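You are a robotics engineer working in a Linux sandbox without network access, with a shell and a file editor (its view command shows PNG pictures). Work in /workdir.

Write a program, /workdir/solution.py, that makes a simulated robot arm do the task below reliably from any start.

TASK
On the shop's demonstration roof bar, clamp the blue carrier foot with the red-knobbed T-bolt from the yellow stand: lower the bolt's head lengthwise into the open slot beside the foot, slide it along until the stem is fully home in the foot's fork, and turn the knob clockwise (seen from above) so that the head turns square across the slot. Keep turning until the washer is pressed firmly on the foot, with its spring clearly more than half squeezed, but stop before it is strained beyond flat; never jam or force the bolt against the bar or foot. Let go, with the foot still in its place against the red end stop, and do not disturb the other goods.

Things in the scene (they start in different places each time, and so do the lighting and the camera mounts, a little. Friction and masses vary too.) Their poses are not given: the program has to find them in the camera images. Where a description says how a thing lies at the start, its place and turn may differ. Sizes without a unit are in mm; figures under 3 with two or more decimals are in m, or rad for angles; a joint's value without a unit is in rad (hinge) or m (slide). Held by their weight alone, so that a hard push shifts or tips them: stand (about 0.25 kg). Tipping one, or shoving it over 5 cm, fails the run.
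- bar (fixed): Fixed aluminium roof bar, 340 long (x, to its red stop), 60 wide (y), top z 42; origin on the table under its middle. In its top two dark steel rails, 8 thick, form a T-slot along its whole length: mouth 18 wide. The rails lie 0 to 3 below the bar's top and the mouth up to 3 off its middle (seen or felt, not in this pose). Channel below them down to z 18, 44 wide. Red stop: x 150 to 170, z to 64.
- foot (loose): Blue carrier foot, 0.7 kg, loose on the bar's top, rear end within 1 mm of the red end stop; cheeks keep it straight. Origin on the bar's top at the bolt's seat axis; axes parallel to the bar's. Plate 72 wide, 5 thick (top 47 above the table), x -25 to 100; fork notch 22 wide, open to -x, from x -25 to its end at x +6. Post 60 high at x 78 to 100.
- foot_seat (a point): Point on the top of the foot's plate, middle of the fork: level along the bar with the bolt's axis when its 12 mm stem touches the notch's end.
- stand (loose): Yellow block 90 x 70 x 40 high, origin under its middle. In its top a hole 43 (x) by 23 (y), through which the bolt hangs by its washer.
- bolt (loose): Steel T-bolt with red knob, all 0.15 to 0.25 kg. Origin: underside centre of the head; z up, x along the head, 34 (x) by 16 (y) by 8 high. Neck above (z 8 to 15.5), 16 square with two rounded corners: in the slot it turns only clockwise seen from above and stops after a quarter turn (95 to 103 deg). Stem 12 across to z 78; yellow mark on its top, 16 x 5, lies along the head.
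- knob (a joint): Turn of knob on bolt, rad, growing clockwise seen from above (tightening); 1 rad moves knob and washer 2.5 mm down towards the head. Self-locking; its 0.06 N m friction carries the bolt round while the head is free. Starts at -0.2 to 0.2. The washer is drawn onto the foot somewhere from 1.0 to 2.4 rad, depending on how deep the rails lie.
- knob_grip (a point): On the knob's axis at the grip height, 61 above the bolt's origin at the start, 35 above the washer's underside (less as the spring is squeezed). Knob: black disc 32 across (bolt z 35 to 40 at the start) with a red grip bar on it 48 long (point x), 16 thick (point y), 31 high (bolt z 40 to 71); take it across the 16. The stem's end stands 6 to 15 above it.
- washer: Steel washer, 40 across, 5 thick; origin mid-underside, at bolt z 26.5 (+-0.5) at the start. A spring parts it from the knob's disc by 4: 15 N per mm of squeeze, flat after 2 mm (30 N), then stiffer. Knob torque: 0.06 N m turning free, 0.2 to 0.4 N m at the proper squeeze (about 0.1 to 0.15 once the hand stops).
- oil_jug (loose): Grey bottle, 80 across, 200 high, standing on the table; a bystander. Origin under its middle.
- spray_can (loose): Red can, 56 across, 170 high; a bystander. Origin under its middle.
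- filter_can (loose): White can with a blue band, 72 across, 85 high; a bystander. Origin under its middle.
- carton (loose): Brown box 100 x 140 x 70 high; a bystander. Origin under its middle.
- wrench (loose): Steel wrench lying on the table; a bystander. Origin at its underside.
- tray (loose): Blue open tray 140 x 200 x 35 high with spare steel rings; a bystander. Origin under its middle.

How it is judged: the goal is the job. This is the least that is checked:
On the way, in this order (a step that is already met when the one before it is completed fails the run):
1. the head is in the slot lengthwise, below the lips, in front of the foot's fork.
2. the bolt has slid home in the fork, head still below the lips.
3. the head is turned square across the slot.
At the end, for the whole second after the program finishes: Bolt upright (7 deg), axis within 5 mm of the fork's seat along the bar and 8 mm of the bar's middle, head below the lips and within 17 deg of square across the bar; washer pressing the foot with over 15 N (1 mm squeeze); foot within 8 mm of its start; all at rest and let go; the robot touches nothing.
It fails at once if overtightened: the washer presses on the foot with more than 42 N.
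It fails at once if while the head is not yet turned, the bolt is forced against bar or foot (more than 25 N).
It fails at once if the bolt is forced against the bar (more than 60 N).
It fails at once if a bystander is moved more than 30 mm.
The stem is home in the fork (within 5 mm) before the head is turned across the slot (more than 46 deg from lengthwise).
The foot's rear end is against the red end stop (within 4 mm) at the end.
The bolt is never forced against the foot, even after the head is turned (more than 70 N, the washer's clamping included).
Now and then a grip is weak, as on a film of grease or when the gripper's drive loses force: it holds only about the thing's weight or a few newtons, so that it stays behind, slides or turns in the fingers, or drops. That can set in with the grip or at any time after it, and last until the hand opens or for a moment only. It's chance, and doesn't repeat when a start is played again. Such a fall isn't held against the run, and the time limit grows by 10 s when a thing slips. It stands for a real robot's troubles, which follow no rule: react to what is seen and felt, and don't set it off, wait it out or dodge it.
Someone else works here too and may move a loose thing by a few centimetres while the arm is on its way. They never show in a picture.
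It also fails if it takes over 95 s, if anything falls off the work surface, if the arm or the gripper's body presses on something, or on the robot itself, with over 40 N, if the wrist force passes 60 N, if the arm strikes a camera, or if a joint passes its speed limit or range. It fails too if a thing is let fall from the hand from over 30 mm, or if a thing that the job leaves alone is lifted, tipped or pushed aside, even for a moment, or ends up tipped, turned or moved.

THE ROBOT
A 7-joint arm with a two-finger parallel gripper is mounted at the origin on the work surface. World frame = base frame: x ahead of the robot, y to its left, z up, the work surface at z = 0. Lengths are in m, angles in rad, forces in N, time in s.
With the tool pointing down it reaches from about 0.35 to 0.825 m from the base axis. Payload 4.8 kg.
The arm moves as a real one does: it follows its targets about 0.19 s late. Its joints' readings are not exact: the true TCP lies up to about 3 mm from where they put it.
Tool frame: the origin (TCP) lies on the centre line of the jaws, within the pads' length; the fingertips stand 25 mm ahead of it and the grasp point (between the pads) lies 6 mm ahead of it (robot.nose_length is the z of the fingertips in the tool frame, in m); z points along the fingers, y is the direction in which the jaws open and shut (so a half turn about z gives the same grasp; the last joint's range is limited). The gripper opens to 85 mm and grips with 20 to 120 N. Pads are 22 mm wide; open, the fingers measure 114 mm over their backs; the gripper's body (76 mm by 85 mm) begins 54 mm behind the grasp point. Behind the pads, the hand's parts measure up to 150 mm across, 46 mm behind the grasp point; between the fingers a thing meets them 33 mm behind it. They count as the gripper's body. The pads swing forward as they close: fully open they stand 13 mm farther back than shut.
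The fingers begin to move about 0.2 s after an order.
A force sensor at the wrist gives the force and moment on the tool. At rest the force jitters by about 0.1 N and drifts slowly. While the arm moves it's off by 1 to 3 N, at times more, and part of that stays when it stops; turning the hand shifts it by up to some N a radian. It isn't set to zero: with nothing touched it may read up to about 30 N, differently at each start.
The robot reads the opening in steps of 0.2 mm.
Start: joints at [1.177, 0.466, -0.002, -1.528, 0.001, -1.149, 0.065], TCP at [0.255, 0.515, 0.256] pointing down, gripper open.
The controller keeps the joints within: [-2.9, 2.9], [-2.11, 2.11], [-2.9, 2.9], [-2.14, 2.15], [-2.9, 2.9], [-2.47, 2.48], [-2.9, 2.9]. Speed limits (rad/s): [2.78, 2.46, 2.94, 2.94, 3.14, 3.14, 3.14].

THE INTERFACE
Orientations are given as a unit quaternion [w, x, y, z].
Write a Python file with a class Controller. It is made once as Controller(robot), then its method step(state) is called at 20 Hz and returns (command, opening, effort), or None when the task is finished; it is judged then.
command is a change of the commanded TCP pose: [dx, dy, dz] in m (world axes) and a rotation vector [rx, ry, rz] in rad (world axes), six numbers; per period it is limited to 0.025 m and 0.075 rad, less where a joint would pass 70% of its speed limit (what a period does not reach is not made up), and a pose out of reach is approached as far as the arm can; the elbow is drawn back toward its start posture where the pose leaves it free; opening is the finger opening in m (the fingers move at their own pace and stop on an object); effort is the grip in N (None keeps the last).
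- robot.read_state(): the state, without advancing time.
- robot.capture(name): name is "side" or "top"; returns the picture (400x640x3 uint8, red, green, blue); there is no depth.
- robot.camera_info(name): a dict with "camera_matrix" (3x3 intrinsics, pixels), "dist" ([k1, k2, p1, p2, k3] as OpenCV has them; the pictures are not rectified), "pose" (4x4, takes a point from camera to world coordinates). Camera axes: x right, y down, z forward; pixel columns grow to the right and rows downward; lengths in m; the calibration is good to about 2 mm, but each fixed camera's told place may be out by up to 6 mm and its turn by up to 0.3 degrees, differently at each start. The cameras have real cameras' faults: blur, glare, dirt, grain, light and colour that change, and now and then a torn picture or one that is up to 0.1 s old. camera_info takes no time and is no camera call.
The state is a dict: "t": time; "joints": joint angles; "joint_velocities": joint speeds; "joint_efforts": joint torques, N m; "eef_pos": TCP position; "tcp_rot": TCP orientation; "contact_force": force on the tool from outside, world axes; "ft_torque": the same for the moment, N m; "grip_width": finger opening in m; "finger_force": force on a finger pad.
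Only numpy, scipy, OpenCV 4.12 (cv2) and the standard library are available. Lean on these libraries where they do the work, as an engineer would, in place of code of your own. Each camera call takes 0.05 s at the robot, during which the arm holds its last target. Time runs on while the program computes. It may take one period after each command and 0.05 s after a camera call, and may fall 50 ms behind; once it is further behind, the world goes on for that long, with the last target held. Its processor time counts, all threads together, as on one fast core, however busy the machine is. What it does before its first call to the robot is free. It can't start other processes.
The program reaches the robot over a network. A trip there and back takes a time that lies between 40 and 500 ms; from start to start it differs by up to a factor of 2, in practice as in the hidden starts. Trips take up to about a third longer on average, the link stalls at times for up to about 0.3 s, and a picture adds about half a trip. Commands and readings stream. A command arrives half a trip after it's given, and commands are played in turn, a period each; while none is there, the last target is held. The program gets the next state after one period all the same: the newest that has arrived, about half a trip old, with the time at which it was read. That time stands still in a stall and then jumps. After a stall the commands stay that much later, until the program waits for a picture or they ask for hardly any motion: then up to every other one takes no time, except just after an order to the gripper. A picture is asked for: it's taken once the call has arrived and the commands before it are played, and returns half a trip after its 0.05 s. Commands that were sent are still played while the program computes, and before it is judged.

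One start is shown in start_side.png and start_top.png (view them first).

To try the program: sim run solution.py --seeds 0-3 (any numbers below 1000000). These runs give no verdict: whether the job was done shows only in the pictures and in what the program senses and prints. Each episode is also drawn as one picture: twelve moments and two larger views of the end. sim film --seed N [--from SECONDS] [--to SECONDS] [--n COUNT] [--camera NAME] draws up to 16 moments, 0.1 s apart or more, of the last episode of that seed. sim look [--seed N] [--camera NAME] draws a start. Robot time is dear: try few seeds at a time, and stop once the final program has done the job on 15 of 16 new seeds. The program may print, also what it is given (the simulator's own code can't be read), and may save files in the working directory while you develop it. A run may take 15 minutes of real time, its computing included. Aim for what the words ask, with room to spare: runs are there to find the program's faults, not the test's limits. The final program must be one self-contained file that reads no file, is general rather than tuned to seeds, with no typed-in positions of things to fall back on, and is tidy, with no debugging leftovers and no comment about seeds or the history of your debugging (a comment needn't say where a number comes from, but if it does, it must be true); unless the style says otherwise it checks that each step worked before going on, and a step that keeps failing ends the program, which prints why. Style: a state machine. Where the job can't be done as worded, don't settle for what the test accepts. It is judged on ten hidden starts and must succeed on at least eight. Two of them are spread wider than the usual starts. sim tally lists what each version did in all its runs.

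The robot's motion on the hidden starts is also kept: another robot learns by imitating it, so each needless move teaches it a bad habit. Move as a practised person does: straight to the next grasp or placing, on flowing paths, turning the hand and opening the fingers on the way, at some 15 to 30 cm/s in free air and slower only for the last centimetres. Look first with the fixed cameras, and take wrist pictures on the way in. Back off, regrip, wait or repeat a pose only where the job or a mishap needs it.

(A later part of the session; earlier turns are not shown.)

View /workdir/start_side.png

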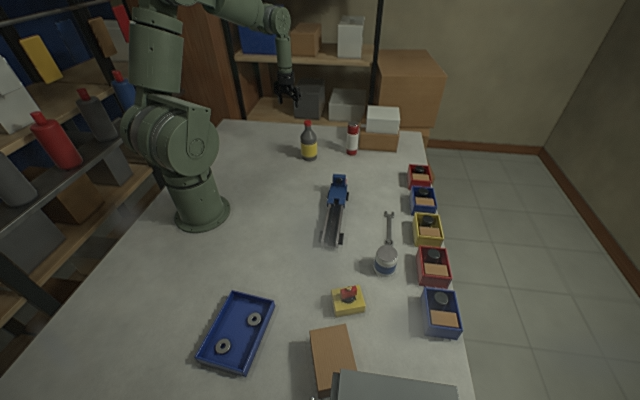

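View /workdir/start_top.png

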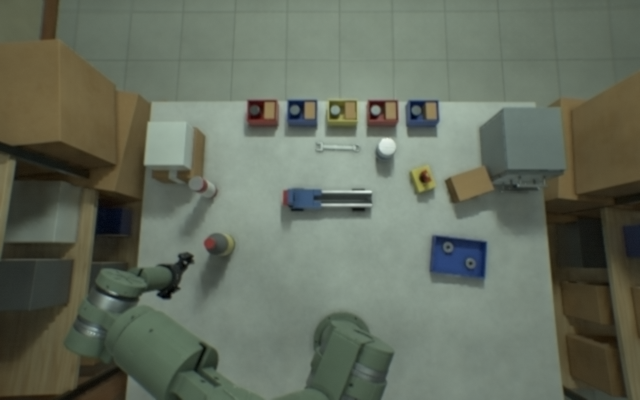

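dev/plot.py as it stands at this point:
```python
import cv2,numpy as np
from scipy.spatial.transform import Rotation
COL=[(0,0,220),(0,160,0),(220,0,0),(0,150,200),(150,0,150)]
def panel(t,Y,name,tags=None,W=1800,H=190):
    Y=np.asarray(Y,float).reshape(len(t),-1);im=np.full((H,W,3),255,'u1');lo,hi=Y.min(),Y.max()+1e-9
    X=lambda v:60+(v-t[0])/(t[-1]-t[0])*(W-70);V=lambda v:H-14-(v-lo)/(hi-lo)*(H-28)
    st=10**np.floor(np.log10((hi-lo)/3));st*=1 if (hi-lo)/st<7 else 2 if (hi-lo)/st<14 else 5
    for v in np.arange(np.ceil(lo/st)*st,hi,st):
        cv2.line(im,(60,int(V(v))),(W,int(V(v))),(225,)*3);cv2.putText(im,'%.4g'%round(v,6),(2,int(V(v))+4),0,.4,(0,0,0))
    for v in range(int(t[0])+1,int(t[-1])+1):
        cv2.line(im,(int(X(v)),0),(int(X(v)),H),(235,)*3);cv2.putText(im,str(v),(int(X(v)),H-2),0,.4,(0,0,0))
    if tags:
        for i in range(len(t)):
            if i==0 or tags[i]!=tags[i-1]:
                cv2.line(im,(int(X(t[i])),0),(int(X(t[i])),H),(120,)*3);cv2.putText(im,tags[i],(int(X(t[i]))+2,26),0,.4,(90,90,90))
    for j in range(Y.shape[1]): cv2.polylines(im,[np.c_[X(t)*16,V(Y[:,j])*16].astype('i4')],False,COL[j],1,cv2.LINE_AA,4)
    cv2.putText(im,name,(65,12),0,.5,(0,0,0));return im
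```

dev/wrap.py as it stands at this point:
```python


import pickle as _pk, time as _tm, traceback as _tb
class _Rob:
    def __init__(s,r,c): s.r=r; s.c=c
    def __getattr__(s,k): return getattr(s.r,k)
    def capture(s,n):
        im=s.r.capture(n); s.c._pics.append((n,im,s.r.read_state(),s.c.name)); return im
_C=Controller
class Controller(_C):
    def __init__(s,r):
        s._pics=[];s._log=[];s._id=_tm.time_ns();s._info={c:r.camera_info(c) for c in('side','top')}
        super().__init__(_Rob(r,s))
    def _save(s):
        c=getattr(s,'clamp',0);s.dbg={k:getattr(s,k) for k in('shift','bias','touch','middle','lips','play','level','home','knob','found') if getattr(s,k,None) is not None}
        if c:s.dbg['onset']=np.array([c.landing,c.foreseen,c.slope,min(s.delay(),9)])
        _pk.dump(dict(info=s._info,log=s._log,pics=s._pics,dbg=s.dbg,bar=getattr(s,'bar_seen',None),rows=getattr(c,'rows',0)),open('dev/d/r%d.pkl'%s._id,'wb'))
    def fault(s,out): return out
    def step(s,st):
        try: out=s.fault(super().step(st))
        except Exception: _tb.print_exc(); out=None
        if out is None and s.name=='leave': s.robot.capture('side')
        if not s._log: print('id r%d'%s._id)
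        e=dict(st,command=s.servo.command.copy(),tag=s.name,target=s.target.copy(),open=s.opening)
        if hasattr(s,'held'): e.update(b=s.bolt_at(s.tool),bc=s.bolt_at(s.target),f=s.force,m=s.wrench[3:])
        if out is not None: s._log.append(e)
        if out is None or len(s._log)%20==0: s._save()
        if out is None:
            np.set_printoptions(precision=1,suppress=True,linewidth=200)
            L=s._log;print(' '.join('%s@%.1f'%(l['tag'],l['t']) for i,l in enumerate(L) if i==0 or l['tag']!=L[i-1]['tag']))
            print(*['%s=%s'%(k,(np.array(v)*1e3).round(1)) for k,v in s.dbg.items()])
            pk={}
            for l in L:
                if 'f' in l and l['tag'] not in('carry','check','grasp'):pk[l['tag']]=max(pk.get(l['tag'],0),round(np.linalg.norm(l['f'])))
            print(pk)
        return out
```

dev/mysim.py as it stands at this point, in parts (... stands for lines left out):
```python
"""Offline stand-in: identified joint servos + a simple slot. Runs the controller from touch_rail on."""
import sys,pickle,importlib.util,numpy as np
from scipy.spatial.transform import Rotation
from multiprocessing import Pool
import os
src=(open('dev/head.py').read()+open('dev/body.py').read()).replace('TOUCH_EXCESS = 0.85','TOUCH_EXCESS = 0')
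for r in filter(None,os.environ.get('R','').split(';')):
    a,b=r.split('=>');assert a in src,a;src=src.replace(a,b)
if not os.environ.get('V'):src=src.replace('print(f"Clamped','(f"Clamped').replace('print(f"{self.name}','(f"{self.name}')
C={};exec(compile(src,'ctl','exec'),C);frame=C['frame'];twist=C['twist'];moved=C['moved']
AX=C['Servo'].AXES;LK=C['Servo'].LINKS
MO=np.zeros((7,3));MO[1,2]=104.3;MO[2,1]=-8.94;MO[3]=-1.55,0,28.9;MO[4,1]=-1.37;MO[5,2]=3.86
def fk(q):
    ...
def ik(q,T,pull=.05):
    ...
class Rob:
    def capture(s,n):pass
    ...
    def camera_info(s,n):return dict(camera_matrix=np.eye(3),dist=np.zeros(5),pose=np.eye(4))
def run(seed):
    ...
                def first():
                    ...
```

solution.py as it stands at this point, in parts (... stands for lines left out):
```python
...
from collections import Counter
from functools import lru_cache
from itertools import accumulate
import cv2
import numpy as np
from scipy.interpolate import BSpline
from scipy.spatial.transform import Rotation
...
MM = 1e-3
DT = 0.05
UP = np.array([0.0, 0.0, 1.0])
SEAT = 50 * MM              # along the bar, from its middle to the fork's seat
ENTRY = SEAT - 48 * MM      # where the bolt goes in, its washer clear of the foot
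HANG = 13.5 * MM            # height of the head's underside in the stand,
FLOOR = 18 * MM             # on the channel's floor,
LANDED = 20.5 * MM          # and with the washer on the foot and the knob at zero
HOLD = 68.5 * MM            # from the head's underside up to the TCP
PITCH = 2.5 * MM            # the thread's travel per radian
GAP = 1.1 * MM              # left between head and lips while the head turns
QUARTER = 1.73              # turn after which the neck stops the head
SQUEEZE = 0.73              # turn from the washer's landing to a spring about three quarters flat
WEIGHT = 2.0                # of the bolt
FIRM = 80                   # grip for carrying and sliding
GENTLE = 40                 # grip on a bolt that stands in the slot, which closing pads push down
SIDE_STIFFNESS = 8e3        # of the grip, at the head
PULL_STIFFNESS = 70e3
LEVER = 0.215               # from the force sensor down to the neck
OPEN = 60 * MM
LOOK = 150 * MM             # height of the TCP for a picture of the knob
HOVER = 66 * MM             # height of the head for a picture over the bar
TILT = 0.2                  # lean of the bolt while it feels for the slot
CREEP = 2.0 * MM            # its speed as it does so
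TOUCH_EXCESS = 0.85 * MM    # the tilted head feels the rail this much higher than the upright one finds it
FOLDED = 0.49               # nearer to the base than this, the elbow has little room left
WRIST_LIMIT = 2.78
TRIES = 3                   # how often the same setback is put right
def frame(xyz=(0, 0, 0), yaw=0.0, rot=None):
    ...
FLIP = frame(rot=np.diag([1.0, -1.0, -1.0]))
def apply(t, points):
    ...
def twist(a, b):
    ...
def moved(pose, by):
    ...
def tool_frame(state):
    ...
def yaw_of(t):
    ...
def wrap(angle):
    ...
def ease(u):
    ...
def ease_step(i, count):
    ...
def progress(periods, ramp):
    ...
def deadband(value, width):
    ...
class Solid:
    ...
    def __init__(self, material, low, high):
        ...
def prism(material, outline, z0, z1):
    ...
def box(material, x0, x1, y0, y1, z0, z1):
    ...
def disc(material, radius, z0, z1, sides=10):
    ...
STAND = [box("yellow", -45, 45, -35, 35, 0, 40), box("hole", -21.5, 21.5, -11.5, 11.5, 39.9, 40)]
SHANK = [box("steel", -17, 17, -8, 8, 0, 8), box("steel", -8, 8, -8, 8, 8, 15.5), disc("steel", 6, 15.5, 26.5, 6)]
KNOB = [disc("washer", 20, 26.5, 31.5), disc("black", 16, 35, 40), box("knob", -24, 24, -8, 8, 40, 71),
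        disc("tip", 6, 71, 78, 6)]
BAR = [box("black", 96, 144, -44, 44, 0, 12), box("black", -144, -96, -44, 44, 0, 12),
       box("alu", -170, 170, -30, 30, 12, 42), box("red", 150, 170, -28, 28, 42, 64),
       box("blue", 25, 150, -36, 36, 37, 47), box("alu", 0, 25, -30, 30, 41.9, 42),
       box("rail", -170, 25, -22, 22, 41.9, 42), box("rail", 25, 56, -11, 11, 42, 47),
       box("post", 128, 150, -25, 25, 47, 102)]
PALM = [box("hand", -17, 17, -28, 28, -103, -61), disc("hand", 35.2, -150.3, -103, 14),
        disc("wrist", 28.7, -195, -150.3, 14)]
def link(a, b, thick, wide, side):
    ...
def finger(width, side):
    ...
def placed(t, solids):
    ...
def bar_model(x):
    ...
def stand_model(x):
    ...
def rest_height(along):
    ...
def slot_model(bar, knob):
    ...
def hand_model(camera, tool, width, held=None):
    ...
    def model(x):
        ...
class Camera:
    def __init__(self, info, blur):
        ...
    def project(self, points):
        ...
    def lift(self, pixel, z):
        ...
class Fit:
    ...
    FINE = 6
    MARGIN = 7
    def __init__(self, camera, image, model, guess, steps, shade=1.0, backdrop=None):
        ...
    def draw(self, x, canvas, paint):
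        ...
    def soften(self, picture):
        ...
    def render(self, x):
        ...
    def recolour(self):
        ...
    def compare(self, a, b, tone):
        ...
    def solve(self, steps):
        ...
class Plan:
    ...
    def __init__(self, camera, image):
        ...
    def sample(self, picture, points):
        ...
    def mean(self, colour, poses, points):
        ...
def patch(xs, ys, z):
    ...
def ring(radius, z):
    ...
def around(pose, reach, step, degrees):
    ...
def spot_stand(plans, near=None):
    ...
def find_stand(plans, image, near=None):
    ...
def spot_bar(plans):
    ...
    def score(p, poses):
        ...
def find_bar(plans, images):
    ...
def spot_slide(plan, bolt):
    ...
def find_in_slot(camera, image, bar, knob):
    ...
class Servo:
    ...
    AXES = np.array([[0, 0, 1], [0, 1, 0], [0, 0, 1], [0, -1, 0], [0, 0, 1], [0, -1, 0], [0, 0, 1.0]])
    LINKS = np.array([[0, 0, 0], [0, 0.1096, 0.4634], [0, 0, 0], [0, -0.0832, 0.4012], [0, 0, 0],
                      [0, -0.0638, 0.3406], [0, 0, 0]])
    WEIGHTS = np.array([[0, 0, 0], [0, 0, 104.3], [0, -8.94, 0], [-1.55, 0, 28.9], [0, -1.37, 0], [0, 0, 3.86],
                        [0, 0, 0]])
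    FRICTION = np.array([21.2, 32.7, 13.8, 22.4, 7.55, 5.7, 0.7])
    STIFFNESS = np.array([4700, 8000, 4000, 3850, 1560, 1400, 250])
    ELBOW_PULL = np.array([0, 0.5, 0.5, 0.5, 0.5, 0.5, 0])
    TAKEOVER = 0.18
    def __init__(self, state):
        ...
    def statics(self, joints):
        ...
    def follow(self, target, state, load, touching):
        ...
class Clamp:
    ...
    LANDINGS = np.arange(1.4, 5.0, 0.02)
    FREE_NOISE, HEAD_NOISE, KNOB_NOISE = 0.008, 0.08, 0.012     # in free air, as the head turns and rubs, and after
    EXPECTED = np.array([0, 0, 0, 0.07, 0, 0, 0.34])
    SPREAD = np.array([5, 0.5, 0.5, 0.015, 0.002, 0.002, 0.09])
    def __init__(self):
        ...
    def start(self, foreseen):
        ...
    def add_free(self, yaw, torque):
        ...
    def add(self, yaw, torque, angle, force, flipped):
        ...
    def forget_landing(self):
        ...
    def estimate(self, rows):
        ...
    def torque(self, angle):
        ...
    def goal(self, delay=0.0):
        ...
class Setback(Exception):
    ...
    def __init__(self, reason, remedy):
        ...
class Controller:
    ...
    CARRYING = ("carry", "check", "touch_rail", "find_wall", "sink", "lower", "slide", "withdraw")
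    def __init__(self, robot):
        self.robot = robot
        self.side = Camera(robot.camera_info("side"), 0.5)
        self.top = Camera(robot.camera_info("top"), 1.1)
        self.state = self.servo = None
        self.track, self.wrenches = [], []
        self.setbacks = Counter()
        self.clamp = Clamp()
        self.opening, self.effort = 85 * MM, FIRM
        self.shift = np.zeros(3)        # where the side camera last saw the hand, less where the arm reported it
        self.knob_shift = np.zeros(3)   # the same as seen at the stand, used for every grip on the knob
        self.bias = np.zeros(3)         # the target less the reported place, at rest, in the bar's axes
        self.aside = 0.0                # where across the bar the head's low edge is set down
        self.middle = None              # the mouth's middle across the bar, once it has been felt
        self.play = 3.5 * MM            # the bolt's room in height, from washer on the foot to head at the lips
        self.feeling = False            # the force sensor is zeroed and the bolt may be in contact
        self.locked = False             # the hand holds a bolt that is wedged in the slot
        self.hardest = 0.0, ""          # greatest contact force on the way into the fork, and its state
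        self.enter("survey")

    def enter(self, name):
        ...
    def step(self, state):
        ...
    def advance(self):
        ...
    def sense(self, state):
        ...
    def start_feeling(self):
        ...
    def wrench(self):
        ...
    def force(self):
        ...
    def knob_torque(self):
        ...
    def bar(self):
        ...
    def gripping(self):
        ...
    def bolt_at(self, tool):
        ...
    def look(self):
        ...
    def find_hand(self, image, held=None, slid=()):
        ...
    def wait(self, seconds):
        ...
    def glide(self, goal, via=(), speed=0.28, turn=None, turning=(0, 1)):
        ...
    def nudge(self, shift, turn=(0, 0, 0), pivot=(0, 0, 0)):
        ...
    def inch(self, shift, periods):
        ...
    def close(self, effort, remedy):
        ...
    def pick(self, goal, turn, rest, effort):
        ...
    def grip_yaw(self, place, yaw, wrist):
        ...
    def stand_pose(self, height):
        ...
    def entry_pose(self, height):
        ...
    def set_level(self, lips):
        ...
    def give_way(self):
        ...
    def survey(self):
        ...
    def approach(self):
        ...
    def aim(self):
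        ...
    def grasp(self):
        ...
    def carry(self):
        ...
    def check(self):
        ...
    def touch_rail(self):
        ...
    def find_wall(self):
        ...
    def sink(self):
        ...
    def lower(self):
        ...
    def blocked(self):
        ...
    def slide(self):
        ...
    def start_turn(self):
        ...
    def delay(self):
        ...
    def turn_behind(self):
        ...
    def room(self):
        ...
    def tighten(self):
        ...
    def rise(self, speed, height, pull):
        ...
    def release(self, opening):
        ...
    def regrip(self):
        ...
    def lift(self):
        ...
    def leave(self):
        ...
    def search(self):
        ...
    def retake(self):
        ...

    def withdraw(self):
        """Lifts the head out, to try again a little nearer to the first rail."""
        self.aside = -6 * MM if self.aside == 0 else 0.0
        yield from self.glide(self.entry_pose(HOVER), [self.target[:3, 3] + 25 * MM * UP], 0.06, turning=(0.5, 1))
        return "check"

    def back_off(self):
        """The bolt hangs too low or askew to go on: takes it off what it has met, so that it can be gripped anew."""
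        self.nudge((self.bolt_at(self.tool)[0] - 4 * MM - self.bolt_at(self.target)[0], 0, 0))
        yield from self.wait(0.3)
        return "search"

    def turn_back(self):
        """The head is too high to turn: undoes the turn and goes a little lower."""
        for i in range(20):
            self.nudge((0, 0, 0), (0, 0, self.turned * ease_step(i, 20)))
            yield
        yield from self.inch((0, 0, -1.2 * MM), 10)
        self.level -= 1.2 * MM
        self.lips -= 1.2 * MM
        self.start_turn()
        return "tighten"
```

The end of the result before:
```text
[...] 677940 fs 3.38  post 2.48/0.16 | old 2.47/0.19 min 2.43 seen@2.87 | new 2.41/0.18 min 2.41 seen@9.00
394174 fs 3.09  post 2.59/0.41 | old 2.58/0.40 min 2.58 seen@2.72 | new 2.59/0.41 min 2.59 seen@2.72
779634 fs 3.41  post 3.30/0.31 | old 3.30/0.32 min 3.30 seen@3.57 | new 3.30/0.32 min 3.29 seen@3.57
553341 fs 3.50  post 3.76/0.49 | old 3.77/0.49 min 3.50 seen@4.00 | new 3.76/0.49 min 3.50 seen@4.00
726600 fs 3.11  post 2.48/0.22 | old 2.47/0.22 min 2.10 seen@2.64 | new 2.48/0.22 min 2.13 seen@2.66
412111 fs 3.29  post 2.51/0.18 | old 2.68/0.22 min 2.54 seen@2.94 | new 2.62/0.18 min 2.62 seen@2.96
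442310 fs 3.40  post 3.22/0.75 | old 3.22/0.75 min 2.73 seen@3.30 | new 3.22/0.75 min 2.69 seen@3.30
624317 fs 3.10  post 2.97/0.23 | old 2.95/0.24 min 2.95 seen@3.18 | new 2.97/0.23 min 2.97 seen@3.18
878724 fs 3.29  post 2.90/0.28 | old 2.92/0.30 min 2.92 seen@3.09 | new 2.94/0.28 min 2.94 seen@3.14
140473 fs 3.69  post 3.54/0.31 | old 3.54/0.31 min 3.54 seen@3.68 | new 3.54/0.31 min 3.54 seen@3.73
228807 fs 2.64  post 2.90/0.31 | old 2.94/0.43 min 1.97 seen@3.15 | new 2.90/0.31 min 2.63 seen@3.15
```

```bash
cd /workdir; export OMP_NUM_THREADS=1; python3 dev/mysim.py 0-399 none > /tmp/o.txt; grep -v "'sb': 0.0" /tmp/o.txt | cut -c1-330; grep -c . /tmp/o.txt; grep "'sb': 0.0" /tmp/o.txt | cut -c1-330
```

```text
0
multiprocessing.pool.RemoteTraceback: 
"""
Traceback (most recent call last):
  File "/workdir/dev/mysim.py", line 104, in run
    res.update(wedge=wedge,play=(.0055-d-.0025*k0+wh)*1e3,true=(stop+(.0055-d+wh)/.0025-k0)*10,cl=str(np.round([c.clamp.landing,c.clamp.foreseen,c.clamp.slope,c.turned],2)) if hasattr(c,'clamp') else '',why=str(dict(c.setbacks)),t=t,end=tag,x=(b[0]-xs)*1e3,sq=(.0025*k-(.0055-d+wh))*1e3,fw=Fw_max,grips=int(getattr(c,'flipped',0)),sb=sum(c.setbacks.values()),log=log)
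                                                                                                                                                               ^^^^^^^^
AttributeError: 'Controller' object has no attribute 'turned'
"""

The above exception was the direct cause of the following exception:

Traceback (most recent call last):
  File "/workdir/dev/mysim.py", line 109, in <module>
    with Pool(4) as p:R=p.map(run,range(a,b+1))
                        ~~~~~^^^^^^^^^^^^^^^^^^
AttributeError: 'Controller' object has no attribute 'turned'
```

```bash
cd /workdir; export OMP_NUM_THREADS=1; sed -i "s/if hasattr(c,'clamp') else/if hasattr(c,'turned') else/" dev/mysim.py; sed -i "s/if c:s.dbg\['onset'\]/if hasattr(s,'turned'):s.dbg['onset']/" dev/wrap.py; sh dev/mk; python3 dev/mysim.py 0-399 none > /tmp/o.txt; grep -v "'sb': 0.0" /tmp/o.txt | cut -c1-330; grep -c . /tmp/o.txt; grep "'sb': 0.0" /tmp/o.txt | cut -c1-330
```

```text
61 {'peak': 14.4, 'zmax': 0.2, 'zmin': -1.1, 'peak2': 0.0, 'peakat': 'slide', 'wedge': 15.1, 'play': 2.4, 'true': 26.9, 'cl': '', 'why': "{'the bolt is stopped short of the seat': 1}", 't': 14.6, 'end': 'search', 'x': -38.9, 'sq': -2.4, 'fw': 0.0, 'grips': 0.0, 'sb': 1.0}
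158 {'peak': 18.5, 'zmax': -0.2, 'zmin': -1.3, 'peak2': 0.0, 'peakat': 'slide', 'wedge': 23.8, 'play': 4.4, 'true': 35.0, 'cl': '', 'why': "{'the bolt is stopped short of the seat': 1}", 't': 12.7, 'end': 'search', 'x': -43.0, 'sq': -4.4, 'fw': 0.0, 'grips': 0.0, 'sb': 1.0}
212 {'peak': 14.8, 'zmax': 0.2, 'zmin': -1.1, 'peak2': 0.0, 'peakat': 'slide', 'wedge': 14.0, 'play': 2.3, 'true': 26.7, 'cl': '', 'why': "{'the bolt is stopped short of the seat': 1}", 't': 14.2, 'end': 'search', 'x': -26.7, 'sq': -2.3, 'fw': 0.0, 'grips': 0.0, 'sb': 1.0}
283 {'peak': 15.9, 'zmax': 1.2, 'zmin': -1.0, 'peak2': 0.0, 'peakat': 'slide', 'wedge': 16.3, 'play': 2.7, 'true': 27.9, 'cl': '', 'why': "{'the bolt is stopped short of the seat': 1}", 't': 13.0, 'end': 'search', 'x': -38.7, 'sq': -2.7, 'fw': 0.0, 'grips': 0.0, 'sb': 1.0}
317 {'peak': 12.2, 'zmax': -0.3, 'zmin': 2.2, 'peak2': 41.1, 'peakat': 'tighten', 'peak2at': 'tighten', 'gap': 3.9, 'wedge': 16.6, 'play': 5.6, 'true': 39.1, 'cl': '[3.89 3.66 0.35 4.61]', 'why': "{'the washer has landed before the head is up at the lips': 1}", 't': 28.3, 'end': 'leave', 'x': -1.8, 'sq': 1.7, 'fw': 25.7, 'grips'
375 {'peak': 16.1, 'zmax': -0.8, 'zmin': -0.7, 'peak2': 0.0, 'peakat': 'find_wall', 'wedge': 17.6, 'play': 4.2, 'true': 34.0, 'cl': '', 'why': "{'the bolt is stopped short of the seat': 1}", 't': 12.8, 'end': 'search', 'x': -42.1, 'sq': -4.2, 'fw': 0.0, 'grips': 0.0, 'sb': 1.0}
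peak [ 8.    9.95 12.   14.84 21.78]
peak2 [ 0.   18.59 22.72 34.09 49.35]
zmax [-2.1  -1.55 -0.74  0.15  1.8 ]
zmin [-1.3   0.52  1.37  2.39  3.71]
t [12.7  20.75 22.   27.15 29.05]
x [-43.04  -1.24   0.39   1.62   4.39]
sq [-4.42  1.69  1.76  1.82  2.18]
fw [ 0.   25.37 26.47 27.25 35.41]
grips [0. 0. 0. 1. 1.]
20
37 {'peak': 11.7, 'zmax': 0.8, 'zmin': 0.5, 'peak2': 25.7, 'peakat': 'lower', 'peak2at': 'leave', 'gap': 1.3, 'wedge': 23.0, 'play': 2.1, 'true': 25.1, 'cl': '[2.63 2.53 0.27 3.39]', 'why': '{}', 't': 21.2, 'end': 'leave', 'x': 2.0, 'sq': 2.1, 'fw': 34.1, 'grips': 0.0, 'sb': 0.0}
63 {'peak': 21.8, 'zmax': -0.8, 'zmin': 1.4, 'peak2': 29.4, 'peakat': 'find_wall', 'peak2at': 'regrip', 'gap': 0.8, 'wedge': 16.5, 'play': 4.4, 'true': 34.5, 'cl': '[3.55 3.38 0.31 4.28]', 'why': '{}', 't': 28.4, 'end': 'leave', 'x': -0.2, 'sq': 2.0, 'fw': 30.7, 'grips': 1.0, 'sb': 0.0}
229 {'peak': 18.3, 'zmax': -1.2, 'zmin': 0.8, 'peak2': 30.3, 'peakat': 'find_wall', 'peak2at': 'regrip', 'gap': 1.2, 'wedge': 27.1, 'play': 3.4, 'true': 31.1, 'cl': '[3.1  3.09 0.39 3.83]', 'why': '{}', 't': 25.8, 'end': 'leave', 'x': -1.1, 'sq': 1.7, 'fw': 26.2, 'grips': 1.0, 'sb': 0.0}
306 {'peak': 14.0, 'zmax': 0.3, 'zmin': -0.8, 'peak2': 31.7, 'peakat': 'lower', 'peak2at': 'leave', 'gap': 1.1, 'wedge': 19.7, 'play': 1.8, 'true': 24.3, 'cl': '[2.6  2.53 0.27 3.33]', 'why': '{}', 't': 21.1, 'end': 'leave', 'x': 1.1, 'sq': 2.2, 'fw': 35.4, 'grips': 0.0, 'sb': 0.0}
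364 {'peak': 20.1, 'zmax': -1.4, 'zmin': 1.1, 'peak2': 26.3, 'peakat': 'lower', 'peak2at': 'leave', 'gap': 1.2, 'wedge': 19.0, 'play': 3.3, 'true': 30.6, 'cl': '[3.08 2.98 0.32 3.8 ]', 'why': '{}', 't': 21.3, 'end': 'leave', 'x': 1.5, 'sq': 1.8, 'fw': 27.3, 'grips': 0.0, 'sb': 0.0}
```

```bash
cd /workdir; export OMP_NUM_THREADS=1; python3 - <<'E'
b=open('dev/body.py').read()
i=b.index('    def back_off(self):');j=b.index('    def turn_back(self):')
b=b[:i]+'''    def back_off(self):
        """Takes the bolt off what it has met, to try a little higher; if that has not helped, it is gripped anew."""
        self.raised = not self.raised
        here, target = self.bolt_at(self.tool), self.bolt_at(self.target)
        rise = max(self.level + 0.5 * MM + self.bias[2] - target[2], 0.5 * MM)
        self.nudge((here[0] - 3 * MM - target[0], 0, rise * self.raised))
        yield from self.wait(0.7)
        return "slide" if self.raised else "search"

'''+b[j:]
b=b.replace('''        self.feeling = False            # the force''','''        self.raised = False             # the sliding bolt has been stopped once, and raised
        self.feeling = False            # the force''')
open('dev/body.py','w').write(b)
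E
sh dev/mk; for s in 61 158 212 283 375; do python3 dev/mysim.py $s-$s none | head -1 | cut -c1-400; done; awk 'length>120' solution.py
```

```text
61 {'peak': 14.4, 'zmax': 0.4, 'zmin': -1.1, 'peak2': 20.1, 'peakat': 'slide', 'peak2at': 'tighten', 'gap': 1.1, 'wedge': 15.1, 'play': 2.4, 'true': 26.9, 'cl': '[2.69 2.55 0.27 3.42]', 'why': "{'the bolt is stopped short of the seat': 1}", 't': 24.5, 'end': 'leave', 'x': 1.0, 'sq': 1.8, 'fw': 27.0, 'grips': 0.0, 'sb': 1.0}
158 {'peak': 18.5, 'zmax': -0.2, 'zmin': -1.3, 'peak2': 30.9, 'peakat': 'slide', 'peak2at': 'regrip', 'gap': 1.0, 'wedge': 23.8, 'play': 4.4, 'true': 35.0, 'cl': '[3.51 3.62 0.28 4.24]', 'why': "{'the bolt is stopped short of the seat': 1}", 't': 28.6, 'end': 'leave', 'x': -1.4, 'sq': 1.8, 'fw': 27.1, 'grips': 1.0, 'sb': 1.0}
212 {'peak': 14.8, 'zmax': 0.4, 'zmin': -1.1, 'peak2': 22.3, 'peakat': 'slide', 'peak2at': 'leave', 'gap': 0.9, 'wedge': 14.0, 'play': 2.3, 'true': 26.7, 'cl': '[2.67 2.53 0.37 3.39]', 'why': "{'the bolt is stopped short of the seat': 1}", 't': 23.2, 'end': 'leave', 'x': 0.1, 'sq': 1.8, 'fw': 26.6, 'grips': 0.0, 'sb': 1.0}
283 {'peak': 15.9, 'zmax': 1.2, 'zmin': -1.0, 'peak2': 20.5, 'peakat': 'slide', 'peak2at': 'tighten', 'gap': 1.1, 'wedge': 16.3, 'play': 2.7, 'true': 27.9, 'cl': '[2.8  2.68 0.34 3.53]', 'why': "{'the bolt is stopped short of the seat': 1}", 't': 23.2, 'end': 'leave', 'x': 0.4, 'sq': 1.8, 'fw': 27.1, 'grips': 0.0, 'sb': 1.0}
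375 {'peak': 16.1, 'zmax': 0.0, 'zmin': -0.7, 'peak2': 20.9, 'peakat': 'find_wall', 'peak2at': 'regrip', 'gap': 1.3, 'wedge': 17.6, 'play': 4.2, 'true': 34.0, 'cl': '[3.41 3.42 0.32 4.13]', 'why': "{'the bolt is stopped short of the seat': 1}", 't': 28.7, 'end': 'leave', 'x': -2.1, 'sq': 1.8, 'fw': 26.7, 'grips': 1.0, 'sb': 1.0}
```

```bash
cd /workdir; export OMP_NUM_THREADS=1; sim run solution.py --seeds 400-403
```

```text
seed 400: ran (33.62 s, 0.53 s of it while the program computed)
  peaks (forces smoothed over 0.04 s; joint_speed as a share of its limit): {'wrist_N': 18.66, 'joint_speed': 0.33}
  printed:
    Clamped. The bolt went home with at most 12 N (in sink). The washer landed after 3.45 rad (foreseen 3.73), and the turn ended after 4.18 rad at 0.27 N m.
seed 401: ran (34.57 s, 0.69 s of it while the program computed)
  peaks (forces smoothed over 0.04 s; joint_speed as a share of its limit): {'wrist_N': 17.09, 'joint_speed': 0.39}
  printed:
    Clamped. The bolt went home with at most 15 N (in sink). The washer landed after 3.66 rad (foreseen 3.36), and the turn ended after 4.30 rad at 0.24 N m.
seed 402: ran (40.23 s, 0.67 s of it while the program computed)
  peaks (forces smoothed over 0.04 s; joint_speed as a share of its limit): {'wrist_N': 21.53, 'joint_speed': 0.38}
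  printed:
    Clamped. The bolt went home with at most 14 N (in sink). The washer landed after 3.57 rad (foreseen 3.34), and the turn ended after 4.29 rad at 0.29 N m.
seed 403: ran (34.09 s, 0.72 s of it while the program computed)
  peaks (forces smoothed over 0.04 s; joint_speed as a share of its limit): {'wrist_N': 41.05, 'joint_speed': 0.35}
  printed:
    Clamped. The bolt went home with at most 11 N (in sink). The washer landed after 3.59 rad (foreseen 3.35), and the turn ended after 4.34 rad at 0.18 N m.
seed 400 drawn, picture: /workdir/pics/film_76_400.png
seed 401 drawn, picture: /workdir/pics/film_76_401.png
seed 402 drawn, picture: /workdir/pics/film_76_402.png
seed 403 drawn, picture: /workdir/pics/film_76_403.png
4 run
```

```bash
cd /workdir; export OMP_NUM_THREADS=1; sim run dev/run.py --seeds 403; cat > dev/pl7.py <<'E'
import sys,pickle,glob;sys.path.insert(0,'dev')
from plot import *
from scipy.spatial.transform import Rotation as R
d=pickle.load(open(sorted(glob.glob('dev/d/r*.pkl'))[-int(sys.argv[1])],'rb'));L=d['log']
g=lambda k:np.array([l[k] for l in L]);t=g('t');tags=g('tag')
M=R.from_quat(g('tcp_rot'),scalar_first=True).as_matrix();yaw=np.unwrap(np.arctan2(M[:,1,0],M[:,0,0]));T=-np.einsum('ni,ni->n',g('ft_torque'),M[:,:,2])
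op=(g('finger_force')<1)&(g('grip_width')>.019)
free=op&(M[:,2,2]<-.9995)|(tags=='slide')&(np.array([np.linalg.norm(l.get('f',9)) for l in L])<1)
X=np.c_[t*0+1,np.cos(yaw),np.sin(yaw)];T-=X@np.linalg.lstsq(X[free],T[free],rcond=None)[0]
i=np.argmax(tags=='tighten');a=yaw[i]-yaw;i-=30;L=L[i:];t=t[i:];T=T[i:];a=a[i:];tags=list(tags[i:])
cv2.imwrite('/tmp/z.png',np.vstack([panel(t,g('f'),'F',tags,W=1600,H=260),panel(t,np.c_[T,T+.0025*g('f')[:,2]],'T',tags,W=1600,H=300),panel(t,a,'a',tags,W=1600,H=200),panel(t,np.c_[g('b')[:,2],g('bc')[:,2]].clip(0,.026)*1e3,'z',tags,W=1600,H=240),panel(t,np.c_[g('b')[:,:2],g('bc')[:,:2]]*1e3-[50,0,50,0],'xy',tags,W=1600,H=200),panel(t,g('finger_force'),'ff',tags,W=1600,H=100)]))
E
python3 dev/pl7.py 1
```

View /tmp/z.png

```text
seed 403: ran (39.09 s, 0.73 s of it while the program computed)
  peaks (forces smoothed over 0.04 s; joint_speed as a share of its limit): {'wrist_N': 33.18, 'joint_speed': 0.39}
  printed:
    id r1799231450570531496
    Clamped. The bolt went home with at most 12 N (in sink). The washer landed after 3.76 rad (foreseen 3.31), and the turn ended after 4.48 rad at 0.29 N m.
    survey@0.0 approach@0.7 aim@3.8 grasp@4.7 carry@7.2 check@10.2 touch_rail@10.4 find_wall@13.9 sink@16.3 lower@17.4 slide@19.8 tighten@24.6 regrip@31.0 tighten@35.1 leave@35.7
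    shift=[-5.6 -5.4  0. ] bias=[-0.4  0.3 -0.6] touch=[ 2.4  7.5 41.5] middle=-0.5 lips=24.8 play=3.9 level=22.9 home=52.1 knob=155.5 onset=[3760.6 3306.4  319.6    0. ]
    {'touch_rail': 2, 'find_wall': 6, 'sink': 12, 'lower': 8, 'slide': 4, 'tighten': 33, 'regrip': 16, 'leave': 13}
seed 403 drawn, picture: /workdir/pics/film_77_403.png
1 run
```

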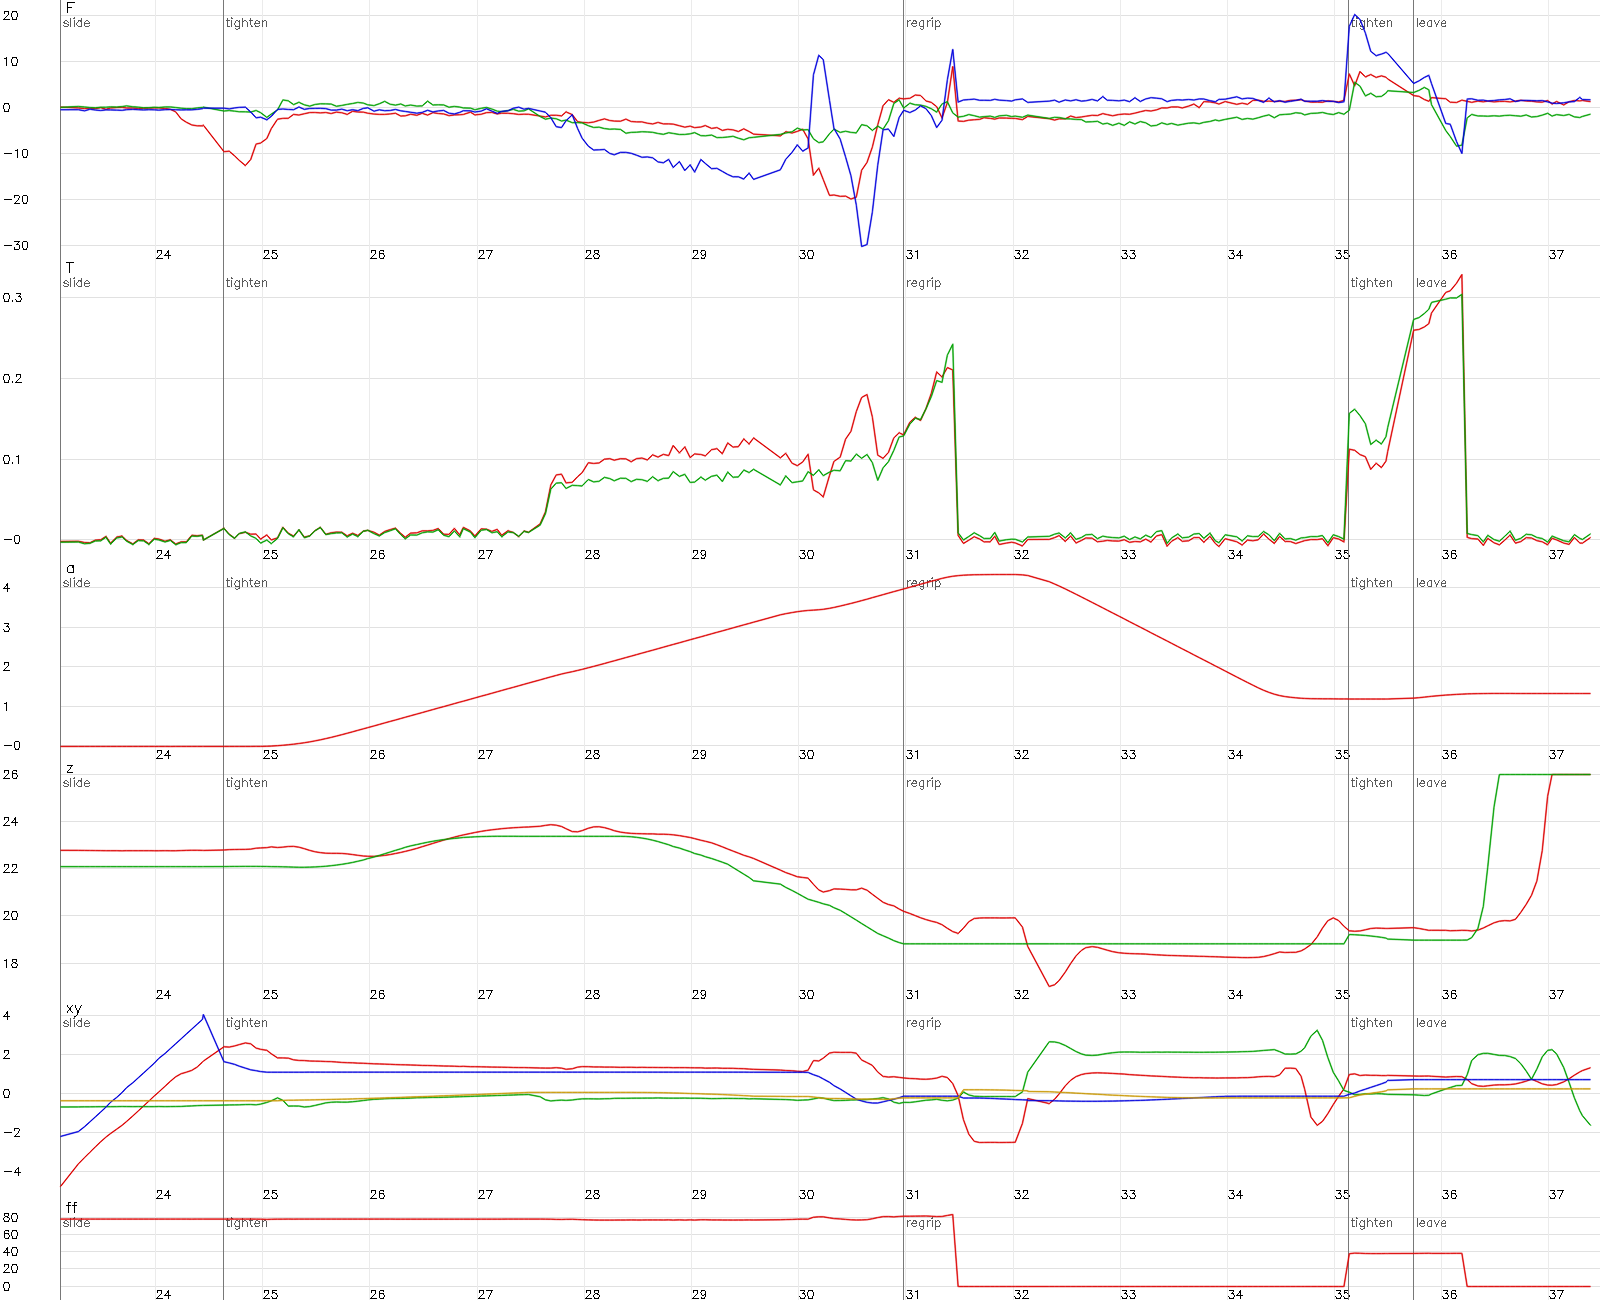

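```bash
cd /workdir; export OMP_NUM_THREADS=1; python3 - <<'E'
import sys,pickle,glob;sys.path.insert(0,'.')
import numpy as np, solution as S
np.set_printoptions(precision=1,suppress=True,linewidth=250,floatmode='fixed',sign=' ')
d=pickle.load(open(sorted(glob.glob('dev/d/r*.pkl'))[-1],'rb'));L=d['log'];sv=S.Servo(L[0]);B=d['bar'][:3,:3]
for l in L:
    if 29.2<l['t']<31:
        J,W=sv.statics(np.array(l['joints']));off=np.linalg.pinv(J)@S.twist(l['target'],l['command'])/(.8*sv.FRICTION/sv.STIFFNESS)
        F=B@l['f'];T=S.tool_frame(l);load=np.r_[F,l['m']-np.cross((S.LEVER-S.HOLD)*T[:3,2],F)]
        felt=(l['joint_efforts']-W+J.T@load)/sv.FRICTION
        print('%.2f'%l['t'],'F',l['f'].round(0).astype(int),'off',off[:6],'felt',felt[:6],'v',np.array(l['joint_velocities'])[:6]*1e3,'%.2f'%l['joint_velocities'][6])
E
```

```text
29.23 F [ -4  -6 -13] off [-0.0 -0.0  0.0  0.0 -0.0 -0.0] felt [ 1.0  1.0 -1.1  1.1  1.0 -0.9] v [ 26.2  25.8 -44.7  15.9  50.1 -13.4] 0.71
29.28 F [ -5  -6 -14] off [-0.0 -0.0  0.0  0.0 -0.0 -0.0] felt [ 1.0  1.0 -1.1  1.1  1.0 -0.9] v [ 25.6  25.7 -44.3  15.0  49.1 -12.8] 0.71
29.33 F [ -5  -6 -14] off [-0.0 -0.0  0.0  0.0 -0.0 -0.0] felt [ 1.0  1.0 -1.1  1.1  1.0 -0.9] v [ 25.6  27.7 -42.8  13.7  48.9 -13.1] 0.71
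29.38 F [ -5  -6 -15] off [-0.0 -0.0  0.0  0.0 -0.0 -0.0] felt [ 1.0  1.0 -1.1  1.1  1.0 -0.9] v [ 24.5  26.0 -42.0  14.9  47.4 -13.7] 0.71
29.43 F [ -5  -7 -15] off [-0.0 -0.0  0.0  0.0 -0.0 -0.0] felt [ 1.0  1.0 -1.1  1.1  1.0 -0.9] v [ 23.6  27.2 -43.4  16.2  46.9 -14.0] 0.71
29.48 F [ -5  -7 -15] off [-0.0 -0.0  0.0  0.0 -0.0 -0.0] felt [ 1.0  1.0 -1.1  1.1  1.0 -0.9] v [ 24.0  25.6 -43.8  14.7  46.5 -11.8] 0.71
29.53 F [ -5  -6 -14] off [-0.0 -0.0  0.0  0.0 -0.0 -0.0] felt [ 1.0  1.0 -1.1  1.1  1.0 -0.9] v [ 23.3  25.2 -42.6  14.2  44.8 -13.2] 0.71
29.57 F [ -6  -6 -16] off [-0.0 -0.0  0.0  0.0 -0.0 -0.0] felt [ 1.0  1.0 -1.1  1.1  1.0 -0.9] v [ 22.5  25.2 -39.5  13.3  45.9 -12.5] 0.71
29.57 F [ -6  -6 -16] off [-0.0 -0.0  0.0  0.0 -0.0 -0.0] felt [ 1.0  1.0 -1.1  1.1  1.0 -0.9] v [ 22.5  25.2 -39.5  13.3  45.9 -12.5] 0.71
29.57 F [ -6  -6 -16] off [-0.0 -0.0  0.0  0.0 -0.0 -0.0] felt [ 1.0  1.0 -1.1  1.1  1.0 -0.9] v [ 22.5  25.2 -39.5  13.3  45.9 -12.5] 0.71
29.57 F [ -6  -6 -16] off [-0.0 -0.0  0.0  0.0 -0.0 -0.0] felt [ 1.0  1.0 -1.1  1.1  1.0 -0.9] v [ 22.5  25.2 -39.5  13.3  45.9 -12.5] 0.71
29.57 F [ -6  -6 -16] off [-0.0 -0.0  0.0  0.0 -0.0 -0.0] felt [ 1.0  1.0 -1.1  1.1  1.0 -0.9] v [ 22.5  25.2 -39.5  13.3  45.9 -12.5] 0.71
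29.82 F [ -6  -6 -13] off [-0.0 -0.0  0.0  0.0 -0.0 -0.0] felt [ 0.9  1.0 -1.1  1.1  0.9 -0.9] v [ 18.5  22.4 -35.0  12.2  37.9  -9.7] 0.63
29.88 F [ -5  -5 -11] off [-0.0 -0.0  0.0  0.0 -0.0 -0.0] felt [ 0.9  0.9 -1.0  1.0  0.9 -0.9] v [ 14.5  18.8 -27.1  10.5  29.8  -9.0] 0.47
29.93 F [ -5  -5 -10] off [-0.0 -0.0  0.0  0.0 -0.0 -0.0] felt [ 0.9  0.8 -1.0  1.0  0.9 -0.9] v [ 10.7  14.5 -19.2   9.2  21.9  -6.4] 0.46
29.98 F [-5 -4 -8] off [ 0.3 -0.0  0.1 -0.0 -0.1  0.0] felt [ 0.6  0.6 -0.7  1.0  0.8 -0.9] v [ 0.5  5.5 -0.9  1.5 -1.4  0.7] 0.38
30.03 F [-5 -5 -9] off [-0.1  0.4 -0.5 -0.2 -0.0 -0.1] felt [-0.1  0.2  0.4  0.8  0.3 -0.6] v [ 0.3  2.3  0.8  0.3  0.2  0.7] 0.30
30.08 F [-7 -5 -9] off [-0.1  0.4 -0.4  0.3 -0.1 -0.1] felt [-1.1 -0.6  1.7  0.5 -0.7 -0.3] v [-2.9  0.4 14.8  0.9 -4.3  1.1] 0.24
30.13 F [-15  -7   7] off [-0.1  0.4 -0.4  0.3 -0.1 -0.1] felt [-1.6 -1.4  1.4  0.3 -1.6  0.3] v [-23.7  -4.4  59.3   1.9 -73.0   0.9] 0.21
30.18 F [-13  -8  11] off [-0.1  0.4 -0.4  0.3 -0.1 -0.1] felt [-1.1 -1.4  0.9  0.3 -1.0  0.7] v [ -34.0  -16.8   75.4    0.5 -100.8   -0.5] 0.31
30.23 F [-16  -7  11] off [-0.1  0.4 -0.4  0.3 -0.1 -0.1] felt [-0.9 -1.1  0.4  0.2 -0.9  0.8] v [-32.3 -20.3  58.5  -1.8 -61.5   1.0] 0.40
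30.28 F [-19  -6   2] off [-0.1  0.4 -0.4  0.3 -0.1 -0.1] felt [-0.8 -0.6  0.4 -0.0 -1.0  0.8] v [-15.8 -15.1  19.1  -1.0 -13.5  -1.2] 0.51
30.32 F [-19  -5  -4] off [-0.1  0.4 -0.4  0.3 -0.1 -0.1] felt [-0.7 -0.5  0.5 -0.1 -0.9  0.8] v [-1.5 -3.5  1.2 -1.5  0.5  0.3] 0.56
30.38 F [-19  -5  -7] off [-0.1  0.4 -0.4  0.3 -0.1 -0.1] felt [-0.6 -0.1 -0.0 -0.0 -0.7  0.8] v [ 0.7  0.1 -0.3 -0.7 -0.5 -0.1] 0.63
30.43 F [-19  -5 -11] off [-0.1  0.4 -0.4  0.3 -0.1 -0.1] felt [-0.4  0.3 -0.5  0.1 -0.3  0.7] v [ 0.3  1.7 -0.1 -0.3 -0.5 -0.4] 0.66
30.48 F [-20  -5 -15] off [-0.1  0.4 -0.4  0.3 -0.1 -0.1] felt [-0.2  0.7 -1.1  0.2  0.0  0.6] v [-0.6 -0.3 -0.6 -0.2  0.1  0.4] 0.68
30.53 F [-19  -5 -21] off [-0.1  0.4 -0.4  0.3 -0.1 -0.1] felt [ 0.0  1.1 -1.4  0.3  0.5  0.5] v [-0.2 -0.5 -7.4 -0.0  1.9  0.2] 0.69
30.58 F [-14  -4 -30] off [-0.1  0.4 -0.4  0.3 -0.1 -0.1] felt [ 0.4  1.4 -1.2  0.4  1.2  0.2] v [  0.7   4.8 -17.2  -0.7   4.9  -0.9] 0.70
30.63 F [-12  -4 -30] off [-0.1  0.4 -0.4  0.3 -0.1 -0.1] felt [ 0.6  1.3 -1.3  0.5  1.0  0.1] v [ -0.3  12.7 -24.1   1.3  55.8  -0.8] 0.70
30.68 F [ -8  -5 -23] off [-0.1  0.4 -0.4  0.3 -0.1 -0.1] felt [ 0.9  1.2 -1.3  0.7  0.9 -0.0] v [  0.2  18.2 -32.4   0.2  55.1   1.8] 0.70
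30.73 F [ -4  -4 -12] off [-0.1  0.4 -0.3  0.3 -0.1 -0.8] felt [ 1.2  1.0 -1.2  1.0  1.0 -0.3] v [  0.7  19.4 -33.7   2.3  55.1  -2.6] 0.71
30.78 F [ 1 -5 -5] off [-0.1  0.3 -0.3  0.3 -0.1 -0.8] felt [ 1.1  0.9 -1.2  1.2  1.0 -0.4] v [ 10.3  17.7 -33.6   1.0  52.7   1.3] 0.70
30.83 F [ 2 -3 -5] off [-0.1  0.3 -0.3  0.3 -0.1 -0.8] felt [ 1.0  1.0 -1.1  1.1  1.0 -0.6] v [ 15.1  17.9 -32.3  10.1  43.7  -4.3] 0.71
30.88 F [ 1  1 -6] off [-0.1  0.3 -0.3  0.3 -0.1 -0.8] felt [ 1.0  1.1 -1.2  1.0  1.0 -1.0] v [ 15.2  18.3 -29.4   7.8  41.0  -1.1] 0.70
30.93 F [ 2  2 -2] off [-0.1  0.3 -0.3  0.3 -0.1 -0.8] felt [ 1.0  1.0 -1.2  1.1  1.0 -1.1] v [ 14.0  17.9 -30.3   5.9  40.3   0.1] 0.71
30.98 F [ 2  0 -1] off [ 0.2  0.7  0.9  0.4  0.5  1.0] felt [ 0.9  1.0 -1.2  1.1  1.0 -0.9] v [ 13.1  19.6 -31.5   9.2  40.4 -16.6] 0.71
```

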